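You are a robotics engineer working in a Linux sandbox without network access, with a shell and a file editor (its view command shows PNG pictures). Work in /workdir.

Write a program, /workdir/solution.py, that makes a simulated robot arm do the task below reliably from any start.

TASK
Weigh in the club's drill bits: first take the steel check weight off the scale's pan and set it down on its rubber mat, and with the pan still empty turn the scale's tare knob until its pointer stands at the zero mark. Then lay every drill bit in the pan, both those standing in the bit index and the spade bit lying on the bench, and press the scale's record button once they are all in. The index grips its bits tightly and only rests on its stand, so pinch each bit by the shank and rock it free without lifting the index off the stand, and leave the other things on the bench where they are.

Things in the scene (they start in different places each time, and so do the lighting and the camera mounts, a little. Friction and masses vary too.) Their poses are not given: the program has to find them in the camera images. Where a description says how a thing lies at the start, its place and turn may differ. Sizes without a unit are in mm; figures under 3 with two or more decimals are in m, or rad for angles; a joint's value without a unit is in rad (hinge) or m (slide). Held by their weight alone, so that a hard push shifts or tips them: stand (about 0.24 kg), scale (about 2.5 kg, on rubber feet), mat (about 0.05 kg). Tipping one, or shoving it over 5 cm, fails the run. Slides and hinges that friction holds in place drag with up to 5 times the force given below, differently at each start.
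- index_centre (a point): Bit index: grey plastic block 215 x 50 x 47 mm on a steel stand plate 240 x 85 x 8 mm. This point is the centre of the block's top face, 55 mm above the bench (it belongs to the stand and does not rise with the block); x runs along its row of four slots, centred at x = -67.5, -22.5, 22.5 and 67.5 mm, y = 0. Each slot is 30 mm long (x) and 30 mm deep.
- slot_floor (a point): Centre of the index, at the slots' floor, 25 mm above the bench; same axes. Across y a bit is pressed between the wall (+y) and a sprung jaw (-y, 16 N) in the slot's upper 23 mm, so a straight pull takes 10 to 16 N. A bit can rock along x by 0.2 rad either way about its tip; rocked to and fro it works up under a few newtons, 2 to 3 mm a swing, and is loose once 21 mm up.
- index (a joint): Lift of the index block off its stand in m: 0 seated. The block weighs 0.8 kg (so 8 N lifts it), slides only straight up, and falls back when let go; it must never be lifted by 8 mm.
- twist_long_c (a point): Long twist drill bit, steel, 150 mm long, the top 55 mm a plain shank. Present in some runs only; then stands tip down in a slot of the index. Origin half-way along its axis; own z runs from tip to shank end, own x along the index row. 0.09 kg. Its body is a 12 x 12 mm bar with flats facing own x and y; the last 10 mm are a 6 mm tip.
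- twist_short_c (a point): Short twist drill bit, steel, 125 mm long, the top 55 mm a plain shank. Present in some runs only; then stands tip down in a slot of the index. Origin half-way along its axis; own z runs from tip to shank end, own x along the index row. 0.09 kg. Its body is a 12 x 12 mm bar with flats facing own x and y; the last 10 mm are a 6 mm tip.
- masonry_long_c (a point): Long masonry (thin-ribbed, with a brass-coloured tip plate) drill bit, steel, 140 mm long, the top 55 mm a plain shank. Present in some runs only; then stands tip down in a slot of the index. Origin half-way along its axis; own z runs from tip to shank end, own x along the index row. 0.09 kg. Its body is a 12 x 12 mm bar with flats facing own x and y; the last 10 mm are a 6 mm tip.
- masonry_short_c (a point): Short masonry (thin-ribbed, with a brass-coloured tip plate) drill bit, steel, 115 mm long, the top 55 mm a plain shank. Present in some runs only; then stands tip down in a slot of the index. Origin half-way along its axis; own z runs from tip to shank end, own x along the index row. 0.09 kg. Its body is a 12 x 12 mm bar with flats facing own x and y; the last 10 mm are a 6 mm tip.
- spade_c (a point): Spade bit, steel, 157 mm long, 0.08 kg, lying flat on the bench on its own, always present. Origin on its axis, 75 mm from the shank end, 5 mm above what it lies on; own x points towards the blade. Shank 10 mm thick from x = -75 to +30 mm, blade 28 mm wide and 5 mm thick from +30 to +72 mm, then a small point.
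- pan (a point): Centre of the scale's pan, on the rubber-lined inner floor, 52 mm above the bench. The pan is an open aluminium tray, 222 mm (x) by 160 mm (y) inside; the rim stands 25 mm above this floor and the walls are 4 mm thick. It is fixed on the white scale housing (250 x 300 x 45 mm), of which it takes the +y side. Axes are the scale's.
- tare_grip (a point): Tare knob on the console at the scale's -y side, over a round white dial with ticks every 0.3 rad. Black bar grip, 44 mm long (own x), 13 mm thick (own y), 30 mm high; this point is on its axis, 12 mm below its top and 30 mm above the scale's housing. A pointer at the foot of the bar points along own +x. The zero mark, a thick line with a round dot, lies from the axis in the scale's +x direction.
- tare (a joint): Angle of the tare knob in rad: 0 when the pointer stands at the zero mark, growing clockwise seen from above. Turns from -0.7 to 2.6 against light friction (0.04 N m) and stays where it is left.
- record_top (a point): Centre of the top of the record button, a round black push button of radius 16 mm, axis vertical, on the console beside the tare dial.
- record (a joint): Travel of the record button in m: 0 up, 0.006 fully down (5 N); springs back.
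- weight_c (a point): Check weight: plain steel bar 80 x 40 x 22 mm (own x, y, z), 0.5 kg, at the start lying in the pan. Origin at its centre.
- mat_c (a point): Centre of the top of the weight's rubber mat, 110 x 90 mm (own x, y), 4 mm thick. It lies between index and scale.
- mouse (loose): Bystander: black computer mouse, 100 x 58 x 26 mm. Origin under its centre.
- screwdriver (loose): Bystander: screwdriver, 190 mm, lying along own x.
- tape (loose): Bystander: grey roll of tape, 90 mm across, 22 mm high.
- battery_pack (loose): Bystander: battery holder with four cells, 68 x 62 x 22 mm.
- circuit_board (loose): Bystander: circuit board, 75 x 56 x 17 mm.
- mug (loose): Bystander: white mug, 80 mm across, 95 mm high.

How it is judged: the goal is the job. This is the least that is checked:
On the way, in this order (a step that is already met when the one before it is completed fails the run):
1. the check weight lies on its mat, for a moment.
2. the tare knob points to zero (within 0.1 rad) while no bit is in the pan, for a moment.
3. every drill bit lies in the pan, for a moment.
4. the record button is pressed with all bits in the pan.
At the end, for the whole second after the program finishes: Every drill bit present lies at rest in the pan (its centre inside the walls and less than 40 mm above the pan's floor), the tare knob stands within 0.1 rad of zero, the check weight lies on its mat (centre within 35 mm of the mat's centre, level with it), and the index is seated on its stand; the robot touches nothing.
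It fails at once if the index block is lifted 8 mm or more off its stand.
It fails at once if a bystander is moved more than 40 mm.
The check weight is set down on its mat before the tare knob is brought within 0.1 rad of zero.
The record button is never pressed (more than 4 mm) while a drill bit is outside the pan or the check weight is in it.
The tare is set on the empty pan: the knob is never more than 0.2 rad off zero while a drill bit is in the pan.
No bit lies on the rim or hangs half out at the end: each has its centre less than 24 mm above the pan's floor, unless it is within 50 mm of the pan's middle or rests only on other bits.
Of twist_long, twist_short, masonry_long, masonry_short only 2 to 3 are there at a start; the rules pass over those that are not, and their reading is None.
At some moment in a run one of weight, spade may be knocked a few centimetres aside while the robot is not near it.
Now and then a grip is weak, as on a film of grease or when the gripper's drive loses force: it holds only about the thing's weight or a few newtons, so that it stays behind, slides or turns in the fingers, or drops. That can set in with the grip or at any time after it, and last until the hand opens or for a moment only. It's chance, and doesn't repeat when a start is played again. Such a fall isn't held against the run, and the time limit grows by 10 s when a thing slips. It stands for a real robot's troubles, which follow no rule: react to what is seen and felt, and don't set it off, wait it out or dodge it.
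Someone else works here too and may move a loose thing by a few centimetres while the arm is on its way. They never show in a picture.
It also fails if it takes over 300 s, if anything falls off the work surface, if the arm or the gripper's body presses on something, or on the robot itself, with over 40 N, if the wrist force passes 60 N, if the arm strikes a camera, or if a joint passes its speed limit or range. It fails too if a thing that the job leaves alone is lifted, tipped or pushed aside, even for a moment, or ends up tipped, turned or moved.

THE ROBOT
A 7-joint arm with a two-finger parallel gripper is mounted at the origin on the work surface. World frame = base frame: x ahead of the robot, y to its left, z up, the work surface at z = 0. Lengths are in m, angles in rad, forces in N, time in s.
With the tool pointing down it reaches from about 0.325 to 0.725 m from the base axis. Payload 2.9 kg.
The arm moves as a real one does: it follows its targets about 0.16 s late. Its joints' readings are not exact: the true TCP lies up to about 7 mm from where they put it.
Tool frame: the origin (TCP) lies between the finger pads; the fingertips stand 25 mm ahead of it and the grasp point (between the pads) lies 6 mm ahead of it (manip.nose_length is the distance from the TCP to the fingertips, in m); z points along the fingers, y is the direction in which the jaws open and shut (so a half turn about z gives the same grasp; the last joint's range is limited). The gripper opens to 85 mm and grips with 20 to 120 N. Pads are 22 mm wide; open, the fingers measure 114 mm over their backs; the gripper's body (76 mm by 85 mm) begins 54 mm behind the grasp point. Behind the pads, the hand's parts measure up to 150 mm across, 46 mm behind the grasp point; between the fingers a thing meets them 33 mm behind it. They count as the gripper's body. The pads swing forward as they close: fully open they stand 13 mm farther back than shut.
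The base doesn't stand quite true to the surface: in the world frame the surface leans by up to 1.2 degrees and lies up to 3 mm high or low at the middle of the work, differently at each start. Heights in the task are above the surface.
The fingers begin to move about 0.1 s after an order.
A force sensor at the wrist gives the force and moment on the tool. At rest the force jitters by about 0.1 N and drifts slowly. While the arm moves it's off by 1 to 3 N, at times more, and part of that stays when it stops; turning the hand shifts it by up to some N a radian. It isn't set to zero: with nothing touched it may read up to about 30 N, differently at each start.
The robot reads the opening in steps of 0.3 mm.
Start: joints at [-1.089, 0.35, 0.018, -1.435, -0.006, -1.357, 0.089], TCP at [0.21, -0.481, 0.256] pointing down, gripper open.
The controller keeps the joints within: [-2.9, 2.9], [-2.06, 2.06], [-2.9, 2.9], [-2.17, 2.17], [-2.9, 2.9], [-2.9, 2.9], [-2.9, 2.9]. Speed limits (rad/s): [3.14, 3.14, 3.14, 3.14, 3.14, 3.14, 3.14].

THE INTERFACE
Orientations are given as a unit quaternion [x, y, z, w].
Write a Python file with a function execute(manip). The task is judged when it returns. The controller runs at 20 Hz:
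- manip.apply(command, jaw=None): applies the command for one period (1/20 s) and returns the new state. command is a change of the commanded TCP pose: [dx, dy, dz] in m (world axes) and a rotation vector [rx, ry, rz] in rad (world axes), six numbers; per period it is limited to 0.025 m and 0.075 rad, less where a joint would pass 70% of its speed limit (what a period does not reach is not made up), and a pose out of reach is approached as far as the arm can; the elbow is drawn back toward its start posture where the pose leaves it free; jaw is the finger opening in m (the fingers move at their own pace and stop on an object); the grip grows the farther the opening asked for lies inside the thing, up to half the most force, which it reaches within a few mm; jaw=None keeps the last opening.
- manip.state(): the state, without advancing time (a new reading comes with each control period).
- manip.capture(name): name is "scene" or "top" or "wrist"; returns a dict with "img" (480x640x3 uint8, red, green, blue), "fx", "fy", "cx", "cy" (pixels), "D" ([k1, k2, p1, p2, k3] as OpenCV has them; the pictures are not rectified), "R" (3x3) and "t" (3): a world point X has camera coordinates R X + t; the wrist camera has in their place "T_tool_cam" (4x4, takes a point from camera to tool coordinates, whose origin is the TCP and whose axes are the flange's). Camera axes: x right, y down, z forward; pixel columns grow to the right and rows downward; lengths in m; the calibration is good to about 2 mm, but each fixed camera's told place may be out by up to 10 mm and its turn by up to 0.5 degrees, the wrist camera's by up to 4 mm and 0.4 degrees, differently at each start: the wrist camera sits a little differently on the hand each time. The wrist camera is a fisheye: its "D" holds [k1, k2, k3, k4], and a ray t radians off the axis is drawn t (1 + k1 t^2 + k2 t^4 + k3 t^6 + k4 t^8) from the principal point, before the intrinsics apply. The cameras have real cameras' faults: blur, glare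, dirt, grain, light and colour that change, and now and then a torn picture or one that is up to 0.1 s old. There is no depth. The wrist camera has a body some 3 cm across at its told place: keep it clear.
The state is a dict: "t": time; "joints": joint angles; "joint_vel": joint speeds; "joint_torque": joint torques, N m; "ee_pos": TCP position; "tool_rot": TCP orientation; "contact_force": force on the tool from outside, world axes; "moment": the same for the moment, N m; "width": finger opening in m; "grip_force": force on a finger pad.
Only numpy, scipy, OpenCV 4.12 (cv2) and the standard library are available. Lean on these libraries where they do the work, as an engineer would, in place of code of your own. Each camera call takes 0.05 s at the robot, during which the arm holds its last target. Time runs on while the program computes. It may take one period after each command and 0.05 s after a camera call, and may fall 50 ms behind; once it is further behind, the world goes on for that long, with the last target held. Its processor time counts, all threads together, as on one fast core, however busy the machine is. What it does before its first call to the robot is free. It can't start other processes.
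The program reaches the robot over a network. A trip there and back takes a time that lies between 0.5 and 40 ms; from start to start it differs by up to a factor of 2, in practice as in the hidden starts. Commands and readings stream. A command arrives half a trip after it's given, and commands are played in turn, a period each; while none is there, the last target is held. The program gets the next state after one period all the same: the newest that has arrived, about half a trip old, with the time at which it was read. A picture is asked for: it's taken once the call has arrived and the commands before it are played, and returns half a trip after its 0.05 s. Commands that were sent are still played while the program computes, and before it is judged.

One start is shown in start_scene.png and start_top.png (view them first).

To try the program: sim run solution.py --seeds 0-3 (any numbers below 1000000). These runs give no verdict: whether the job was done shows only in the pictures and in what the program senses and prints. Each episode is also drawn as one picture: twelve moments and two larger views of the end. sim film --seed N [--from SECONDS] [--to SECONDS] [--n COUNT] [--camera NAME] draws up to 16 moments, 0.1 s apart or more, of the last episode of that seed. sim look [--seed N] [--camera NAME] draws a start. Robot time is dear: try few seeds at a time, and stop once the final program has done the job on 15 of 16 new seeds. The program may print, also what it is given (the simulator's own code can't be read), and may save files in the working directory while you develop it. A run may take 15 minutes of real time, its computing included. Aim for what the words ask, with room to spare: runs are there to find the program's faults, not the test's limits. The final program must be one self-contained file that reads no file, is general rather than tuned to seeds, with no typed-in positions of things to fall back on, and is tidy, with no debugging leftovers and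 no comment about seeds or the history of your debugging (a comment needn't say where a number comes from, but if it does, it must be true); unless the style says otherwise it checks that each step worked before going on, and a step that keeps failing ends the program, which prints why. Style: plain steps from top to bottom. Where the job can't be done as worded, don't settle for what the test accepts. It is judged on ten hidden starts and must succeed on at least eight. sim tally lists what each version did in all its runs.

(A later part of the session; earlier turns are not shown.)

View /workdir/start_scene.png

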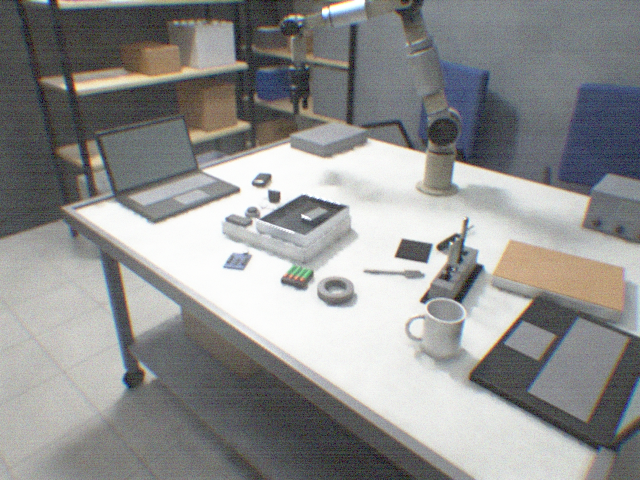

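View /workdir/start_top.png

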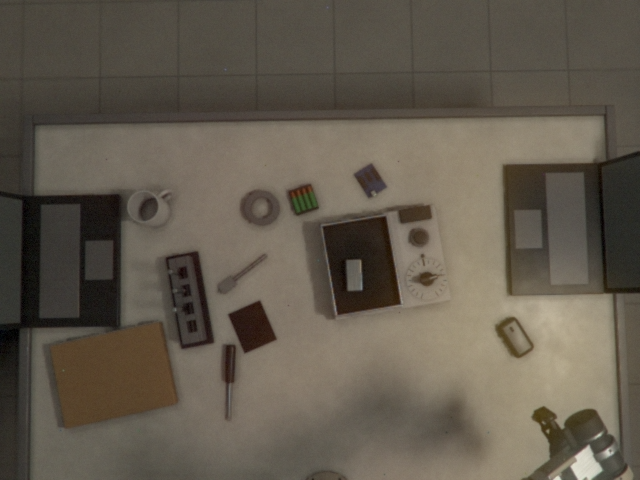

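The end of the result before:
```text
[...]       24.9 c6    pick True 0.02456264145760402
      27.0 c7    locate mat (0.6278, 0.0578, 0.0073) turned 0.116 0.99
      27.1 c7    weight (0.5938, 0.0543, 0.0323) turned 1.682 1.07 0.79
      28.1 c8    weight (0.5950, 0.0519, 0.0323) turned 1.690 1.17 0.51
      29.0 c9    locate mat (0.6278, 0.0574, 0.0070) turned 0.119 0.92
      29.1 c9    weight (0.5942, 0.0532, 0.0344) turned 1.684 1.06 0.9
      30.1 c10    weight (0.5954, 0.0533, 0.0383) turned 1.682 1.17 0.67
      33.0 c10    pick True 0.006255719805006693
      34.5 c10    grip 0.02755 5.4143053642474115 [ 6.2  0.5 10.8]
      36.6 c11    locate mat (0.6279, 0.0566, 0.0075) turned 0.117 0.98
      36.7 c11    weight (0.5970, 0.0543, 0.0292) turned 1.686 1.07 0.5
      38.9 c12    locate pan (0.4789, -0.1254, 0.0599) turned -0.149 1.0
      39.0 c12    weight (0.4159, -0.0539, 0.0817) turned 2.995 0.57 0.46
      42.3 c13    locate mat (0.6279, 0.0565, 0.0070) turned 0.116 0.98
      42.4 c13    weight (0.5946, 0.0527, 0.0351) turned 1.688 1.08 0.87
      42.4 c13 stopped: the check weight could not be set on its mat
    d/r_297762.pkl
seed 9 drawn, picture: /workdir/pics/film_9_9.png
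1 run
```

```bash
cd /workdir; cat > show.py <<'E'
import pickle,sys,cv2,numpy as np
log,caps=pickle.load(open(sys.argv[1],'rb'))
if sys.argv[2]=='log':
    a,b=float(sys.argv[3]),float(sys.argv[4]);n=int(sys.argv[5]) if len(sys.argv)>5 else 1
    p0=log[9][0]['ee_pos']
    for s,c,j in [l for l in log if a<=l[0]['t']<=b][::n]: print(f"{s['t']:.2f}",(s['ee_pos']*1e3).round(1),((p0+c-s['ee_pos'])*1e3).round(1),s['contact_force'].round(1),f"{j*1e3:.1f} {s['width']*1e3:.1f} {s['grip_force']:.0f}")
else:
    ims=[caps[int(i)]['img'][:360,80:560,::-1] if caps[int(i)]['name']=='wrist' else caps[int(i)]['img'][100:460,80:560,::-1] for i in sys.argv[2:]]
    while len(ims)%3: ims.append(ims[0]*0)
    cv2.imwrite('m.png',np.vstack([np.hstack(ims[i:i+3]) for i in range(0,len(ims),3)]))
E
python3 show.py d/r_297762.pkl 3 4 5 6 8 10; python3 show.py d/r_297762.pkl log 7 11 2;python3 show.py d/r_297762.pkl log 14 20.5 2
```

View /workdir/m.png

```text
7.04 [ 468.3 -112.   105.3] [ 4.1 -2.  -0.3] [-4.   0.9 -3.4] 56.0 56.0 0
7.14 [ 469.4 -112.4  106.1] [ 3.  -1.6 -1.1] [-3.7  0.7 -3.4] 56.0 56.0 0
7.24 [ 470.8 -112.8  107. ] [ 1.6 -1.2 -2. ] [-3.8  1.1 -3.8] 56.0 56.0 0
7.34 [ 471.4 -112.9  107.4] [ 1.  -1.  -2.4] [-3.7  0.9 -3.4] 56.0 56.0 0
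7.44 [ 471.7 -113.   107.6] [ 0.7 -1.  -2.6] [-4.   1.  -3.5] 56.0 56.0 0
7.54 [ 471.9 -113.   107.7] [ 0.5 -1.  -4.2] [-3.9  0.9 -3.5] 56.0 56.0 0
7.64 [ 472.1 -113.1  107. ] [ 0.2 -0.9 -6.5] [-4.1  1.  -3.3] 56.0 56.0 0
7.74 [ 473.  -113.2  105.3] [-0.7 -0.8 -7.8] [-3.7  1.1 -3.2] 56.0 56.0 0
7.84 [ 474.1 -113.3  103.2] [-1.8 -0.6 -8.7] [-3.4  1.2 -3.8] 56.0 56.0 0
7.94 [ 474.9 -113.5  100.7] [-2.6 -0.5 -9.2] [-3.6  1.2 -3.4] 56.0 56.0 0
8.04 [ 473.9 -113.3   97.1] [-1.5 -0.7 -8.6] [-3.4  1.  -3.6] 56.0 56.0 0
8.14 [ 473.2 -113.2   93.7] [-0.8 -0.8 -8.2] [-3.9  1.  -3.2] 56.0 56.0 0
8.24 [ 472.7 -113.1   90.4] [-0.4 -0.8 -7.9] [-3.2  1.1 -3.3] 56.0 56.0 0
8.34 [ 472.5 -113.1   87.3] [-0.2 -0.9 -7.8] [-3.6  0.9 -3.4] 56.0 56.0 0
8.44 [ 472.3 -113.1   84.2] [ 0.  -0.9 -7.7] [-3.9  0.7 -3.8] 56.0 56.0 0
8.54 [ 472.2 -113.1   81.2] [ 0.1 -0.9 -7.7] [-4.3  0.3 -2.7] 56.0 56.0 0
8.64 [ 472.2 -113.1   78.3] [ 0.1 -0.8 -7.8] [-4.3  2.1  6.7] 56.0 56.0 6
8.74 [ 472.4 -113.    78.1] [-0.1 -1.  -1.2] [-5.5  2.3 10.6] 56.0 56.0 7
8.84 [ 472.3 -112.9   78.1] [ 0.  -1.   0.3] [-4.3  1.3  7.4] 56.0 56.0 5
8.94 [ 472.3 -112.9   78.1] [ 0.1 -1.   0.2] [-3.6  1.4  6.6] 53.0 56.0 5
9.04 [ 472.3 -114.1   78.6] [ 0.1  0.2 -0.3] [-2.3  0.3  8.4] 50.0 53.1 6
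9.14 [ 472.4 -115.7   79.2] [ 0.   1.7 -0.8] [-2.4  1.1 11.2] 47.0 50.2 7
9.24 [ 472.4 -116.1   79.7] [-0.   2.2 -1.3] [-2.6  1.5 13.7] 44.0 47.3 8
9.34 [ 472.5 -116.6   80.1] [ 0.   2.6 -1.7] [-3.5 -0.2 16.7] 41.0 44.1 11
9.44 [ 472.3 -115.2   80.5] [ 0.2  1.2 -2.1] [-3.8  2.  18.6] 38.0 41.2 11
9.54 [ 472.2 -114.    80.8] [ 0.3  0.1 -2.5] [-3.3  1.  17.7] 35.0 39.1 69
9.64 [ 472.2 -114.    80.9] [ 0.3  0.1 -2.5] [-4.3  1.3 19.7] 32.0 38.9 75
9.74 [ 472.2 -114.    80.9] [ 0.3  0.1 -2.5] [-3.1  0.9 18.9] 29.0 38.9 75
9.84 [ 472.2 -114.    80.9] [ 0.3  0.1 -2.5] [-3.4  0.9 16.8] 27.5 38.9 75
9.94 [ 472.1 -114.    80.9] [ 0.3  0.1 -2.5] [-3.3  0.8 15.9] 27.5 38.9 75
10.04 [ 472.1 -114.    80.9] [ 0.4  0.1 -2.5] [-3.3  0.9 15.1] 27.5 38.9 75
10.14 [ 472.1 -114.    80.9] [ 0.4  0.1 -2.6] [-3.3  0.9 14.3] 27.5 38.9 75
10.24 [ 472.1 -114.    80.9] [ 0.4  0.1 -2. ] [-3.1  0.8 13.7] 27.5 38.9 75
10.34 [ 472.1 -114.    81. ] [0.4 0.1 2.1] [-3.4  0.8 11.5] 27.5 38.9 74
10.44 [ 472.  -113.8   81.1] [ 0.5 -0.1  8.5] [-0.3 -0.5 -1.3] 27.5 38.9 62
10.54 [ 467.  -112.2   82.8] [ 5.4 -1.7 14.3] [-4.3  1.7 -8.9] 27.5 38.9 61
10.64 [ 468.4 -112.2   90.8] [ 4.1 -1.7 12.9] [-3.4  0.7 -9.3] 27.5 38.9 61
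10.74 [ 471.3 -112.6   99.7] [ 1.2 -1.4  8.1] [-3.1  0.8 -7.4] 27.5 38.9 61
10.84 [ 471.7 -112.7  106.1] [ 0.8 -1.2  2.3] [-3.5  0.6 -6.6] 27.5 38.9 61
10.94 [ 472.  -112.8  109.3] [ 0.5 -1.1 -0.9] [-3.5  0.7 -7.4] 27.5 38.9 61
14.10 [647.8 141.4 161.9] [-0.9 -2.1 -4.5] [-3.3 -2.  -7.3] 27.5 38.9 61
14.20 [648.  139.9 161.3] [-2.9 -9.4 -9.2] [-3.2 -2.3 -6. ] 27.5 38.9 61
14.30 [645.8 137.1 154.6] [ -3.7 -21.4 -11.1] [-3.7 -0.  -8.1] 27.5 38.9 61
14.40 [643.  125.6 146.5] [ -4.4 -27.7 -13.5] [-2.1 -2.5 -7.7] 27.5 38.9 61
14.50 [640.2 109.9 138. ] [ -5.3 -29.9 -15.4] [-2.7 -2.6 -8.6] 27.5 38.9 61
14.60 [636.9  92.9 128. ] [ -4.8 -27.7 -14.1] [-2.2 -3.1 -7.2] 27.5 38.9 61
14.70 [633.7  75.9 118.8] [ -3.5 -19.5 -10. ] [-2.6 -3.2 -7.5] 27.5 38.9 61
14.80 [631.6  59.2 112.6] [-1.6 -4.1 -4.5] [-2.8 -3.9 -8.3] 27.5 38.9 61
14.90 [629.8  52.6 110.9] [ 0.2  2.5 -2.9] [-3.  -3.4 -6.6] 27.5 38.9 61
15.00 [629.4  55.2 110.6] [ 0.6 -0.  -2.6] [-2.6 -1.8 -7.2] 27.5 38.9 61
15.10 [629.5  56.6 110.9] [-0.5 -1.3 -3.5] [-3.1 -1.9 -7.6] 27.5 38.9 61
15.20 [629.1  57.3 110.7] [-0.1 -2.  -3.2] [-3.2 -2.2 -7.4] 27.5 38.9 61
15.30 [628.7  57.2 110.5] [ 0.3 -1.9 -3. ] [-2.9 -2.5 -7.5] 27.5 38.9 61
15.40 [628.7  56.7 110.4] [ 0.3 -1.4 -3. ] [-3.  -2.4 -7.6] 27.5 38.9 61
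15.50 [628.7  56.2 110.3] [ 0.3 -1.  -2.9] [-3.2 -2.4 -7.6] 27.5 38.9 61
15.60 [628.8  55.7 110.3] [ 0.2 -0.4 -5.9] [-3.  -2.3 -7.2] 27.5 38.9 61
15.70 [629.   55.2 109.2] [ -0.1   0.1 -10.8] [-3.1 -2.6 -7.5] 27.5 38.9 61
15.80 [629.5  54.8 107.2] [ -0.5   0.5 -14.8] [-3.3 -2.9 -7. ] 27.5 38.9 61
15.90 [630.   55.6 103.5] [ -1.   -0.4 -17.1] [-2.7 -3.  -6.8] 27.5 38.9 61
16.00 [629.4  56.   96.2] [ -0.4  -0.7 -15.8] [-3.4 -1.9 -7.3] 27.5 38.9 61
16.10 [629.1  56.1  88.8] [ -0.2  -0.9 -14.4] [-2.9 -1.4 -7.5] 27.5 38.9 61
16.20 [629.   56.2  81.9] [  0.   -0.9 -13.5] [-3.7 -2.5 -7.5] 27.5 38.9 61
16.30 [628.9  56.2  75.4] [  0.1  -0.9 -12.9] [-3.4 -2.2 -7.3] 27.5 38.9 61
16.40 [628.8  56.2  69.1] [  0.2  -0.9 -12.6] [-2.5 -1.4 -7.2] 27.5 38.9 61
16.50 [628.8  56.2  62.9] [  0.2  -0.9 -12.5] [-3.2 -2.5 -7.5] 27.5 38.9 61
16.60 [628.7  56.2  57. ] [ 0.3 -0.9 -8. ] [-2.6 -2.4 -8.1] 27.5 38.9 61
16.70 [628.5  56.2  53.3] [ 0.5 -0.9 -4.3] [-3.  -2.3 -8.1] 27.5 38.9 61
16.80 [628.8  56.2  52.3] [ 0.2 -0.9 -4.8] [-3.2 -2.6 -7.2] 27.5 38.9 61
16.90 [628.9  56.2  51.2] [ 0.1 -0.9 -5.2] [-3.1 -2.7 -7.4] 27.5 38.9 61
17.00 [628.8  56.2  49.8] [ 0.2 -0.9 -5.3] [-3.3 -2.8 -7.8] 27.5 38.9 61
17.10 [628.8  56.2  48.3] [ 0.2 -0.9 -5.3] [-3.1 -2.5 -7.4] 27.5 38.9 61
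17.20 [628.8  56.2  46.8] [ 0.2 -0.9 -5.2] [-3.3 -2.5 -7.4] 27.5 38.9 61
17.30 [628.8  56.2  45.2] [ 0.2 -0.9 -5.2] [-3.  -3.1 -7.5] 27.5 38.9 61
17.40 [628.8  56.2  43.7] [ 0.2 -0.9 -5.2] [-2.9 -2.5 -7.3] 27.5 38.9 61
17.50 [628.8  56.2  42.2] [ 0.2 -0.9 -5.2] [-2.9 -2.7 -7.2] 27.5 38.9 61
17.60 [628.7  56.2  40.7] [ 0.2 -0.9 -5.2] [-3.2 -2.7 -7.1] 27.5 38.9 61
17.70 [628.7  56.2  39.2] [ 0.2 -0.9 -5.2] [-2.9 -2.8 -7.3] 27.5 38.9 61
17.80 [628.7  56.2  37.7] [ 0.2 -0.9 -5.2] [-3.1 -2.4 -7.3] 27.5 38.9 61
17.90 [628.7  56.2  36.2] [ 0.2 -0.9 -5.2] [-3.3 -2.4 -7.3] 27.5 38.9 61
18.00 [628.7  56.2  34.7] [ 0.2 -0.9 -5.2] [-2.9 -2.5 -7.3] 27.5 38.9 61
18.10 [628.7  56.2  33.2] [ 0.2 -0.9 -5.2] [-3.4 -2.6 -7.5] 27.5 38.9 61
18.20 [628.7  56.2  31.7] [ 0.2 -0.9 -5.2] [-3.4 -2.3 -7.3] 27.5 38.9 61
18.30 [628.8  56.2  30.5] [ 0.2 -0.9 -5.5] [-4.5 -2.  -3.2] 27.5 38.9 63
18.40 [628.8  56.2  30.4] [ 0.2 -0.9 -2.5] [-6.  -2.5  0.6] 27.5 38.9 65
18.50 [628.8  56.2  30.4] [ 0.2 -0.9 -2.5] [-7.  -2.4  1.6] 27.5 38.9 66
18.60 [628.8  56.2  30.4] [ 0.2 -0.9 -2.5] [-6.7 -2.2  3.7] 62.0 38.9 67
18.70 [629.9  56.4  30.1] [-0.9 -1.2 -2.1] [-2.8 -2.5 -2.8] 62.0 50.8 0
18.80 [629.8  56.2  29.9] [-0.8 -0.9 -1.9] [-3.2 -2.7 -3. ] 62.0 61.8 0
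18.90 [629.9  56.1  29.8] [-0.9 -0.8  1.6] [-3.  -2.1 -3. ] 62.0 62.1 0
19.00 [628.5  56.1  29.7] [ 0.5 -0.8 10.2] [-3.1 -2.2 -3.6] 62.0 62.1 0
19.10 [626.2  55.8  33.9] [ 2.8 -0.5 16.8] [-3.2 -2.4 -3.7] 62.0 62.1 0
19.20 [625.   55.6  43.3] [ 4.  -0.4 17.4] [-4.8 -3.  -3.2] 62.0 62.1 0
19.30 [626.8  56.   55.2] [ 2.2 -0.7 11.9] [-2.4 -2.1 -2. ] 62.0 62.1 0
19.40 [627.9  56.   64.3] [ 1.1 -0.7  5.1] [-3.  -2.6 -2.5] 85.0 62.1 0
19.50 [628.   56.1  69.5] [ 1.  -0.8 10.5] [-2.8 -2.4 -3.5] 85.0 66.7 0
19.60 [627.8  56.1  77.1] [ 1.2 -0.8 20.4] [-3.9 -3.  -4.1] 85.0 80.0 0
19.70 [628.3  56.1  91.1] [ 0.7 -0.9 26.8] [-2.6 -2.  -4.5] 85.0 85.0 0
19.80 [628.7  56.2 109.3] [ 0.3 -0.9 27.9] [-2.1 -1.2 -3.4] 85.0 85.0 0
19.90 [629.   56.2 128.6] [ 0.  -0.9 23.1] [-2.8 -2.6 -2.9] 85.0 85.0 0
20.00 [629.2  56.2 145.3] [-0.2 -0.9 12.1] [-3.2 -2.7 -2.8] 85.0 85.0 0
20.10 [629.2  56.2 155.5] [-0.7  4.4  1.9] [-2.8 -2.4 -3.4] 85.0 85.0 0
20.20 [628.6  57.5 158.7] [-1.5 16.6 -1.3] [-2.5 -3.3 -3.1] 85.0 85.0 0
20.30 [627.6  66.  159.4] [-2.3 25.6 -2. ] [-3.  -2.7 -3.9] 85.0 85.0 0
20.40 [626.2  81.8 159.9] [-2.6 27.2 -2.5] [-2.8 -1.4 -3. ] 85.0 85.0 0
20.50 [624.5  99.7 160.9] [-2.3 22.8 -3.4] [-1.9 -2.9 -3.1] 85.0 85.0 0
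```

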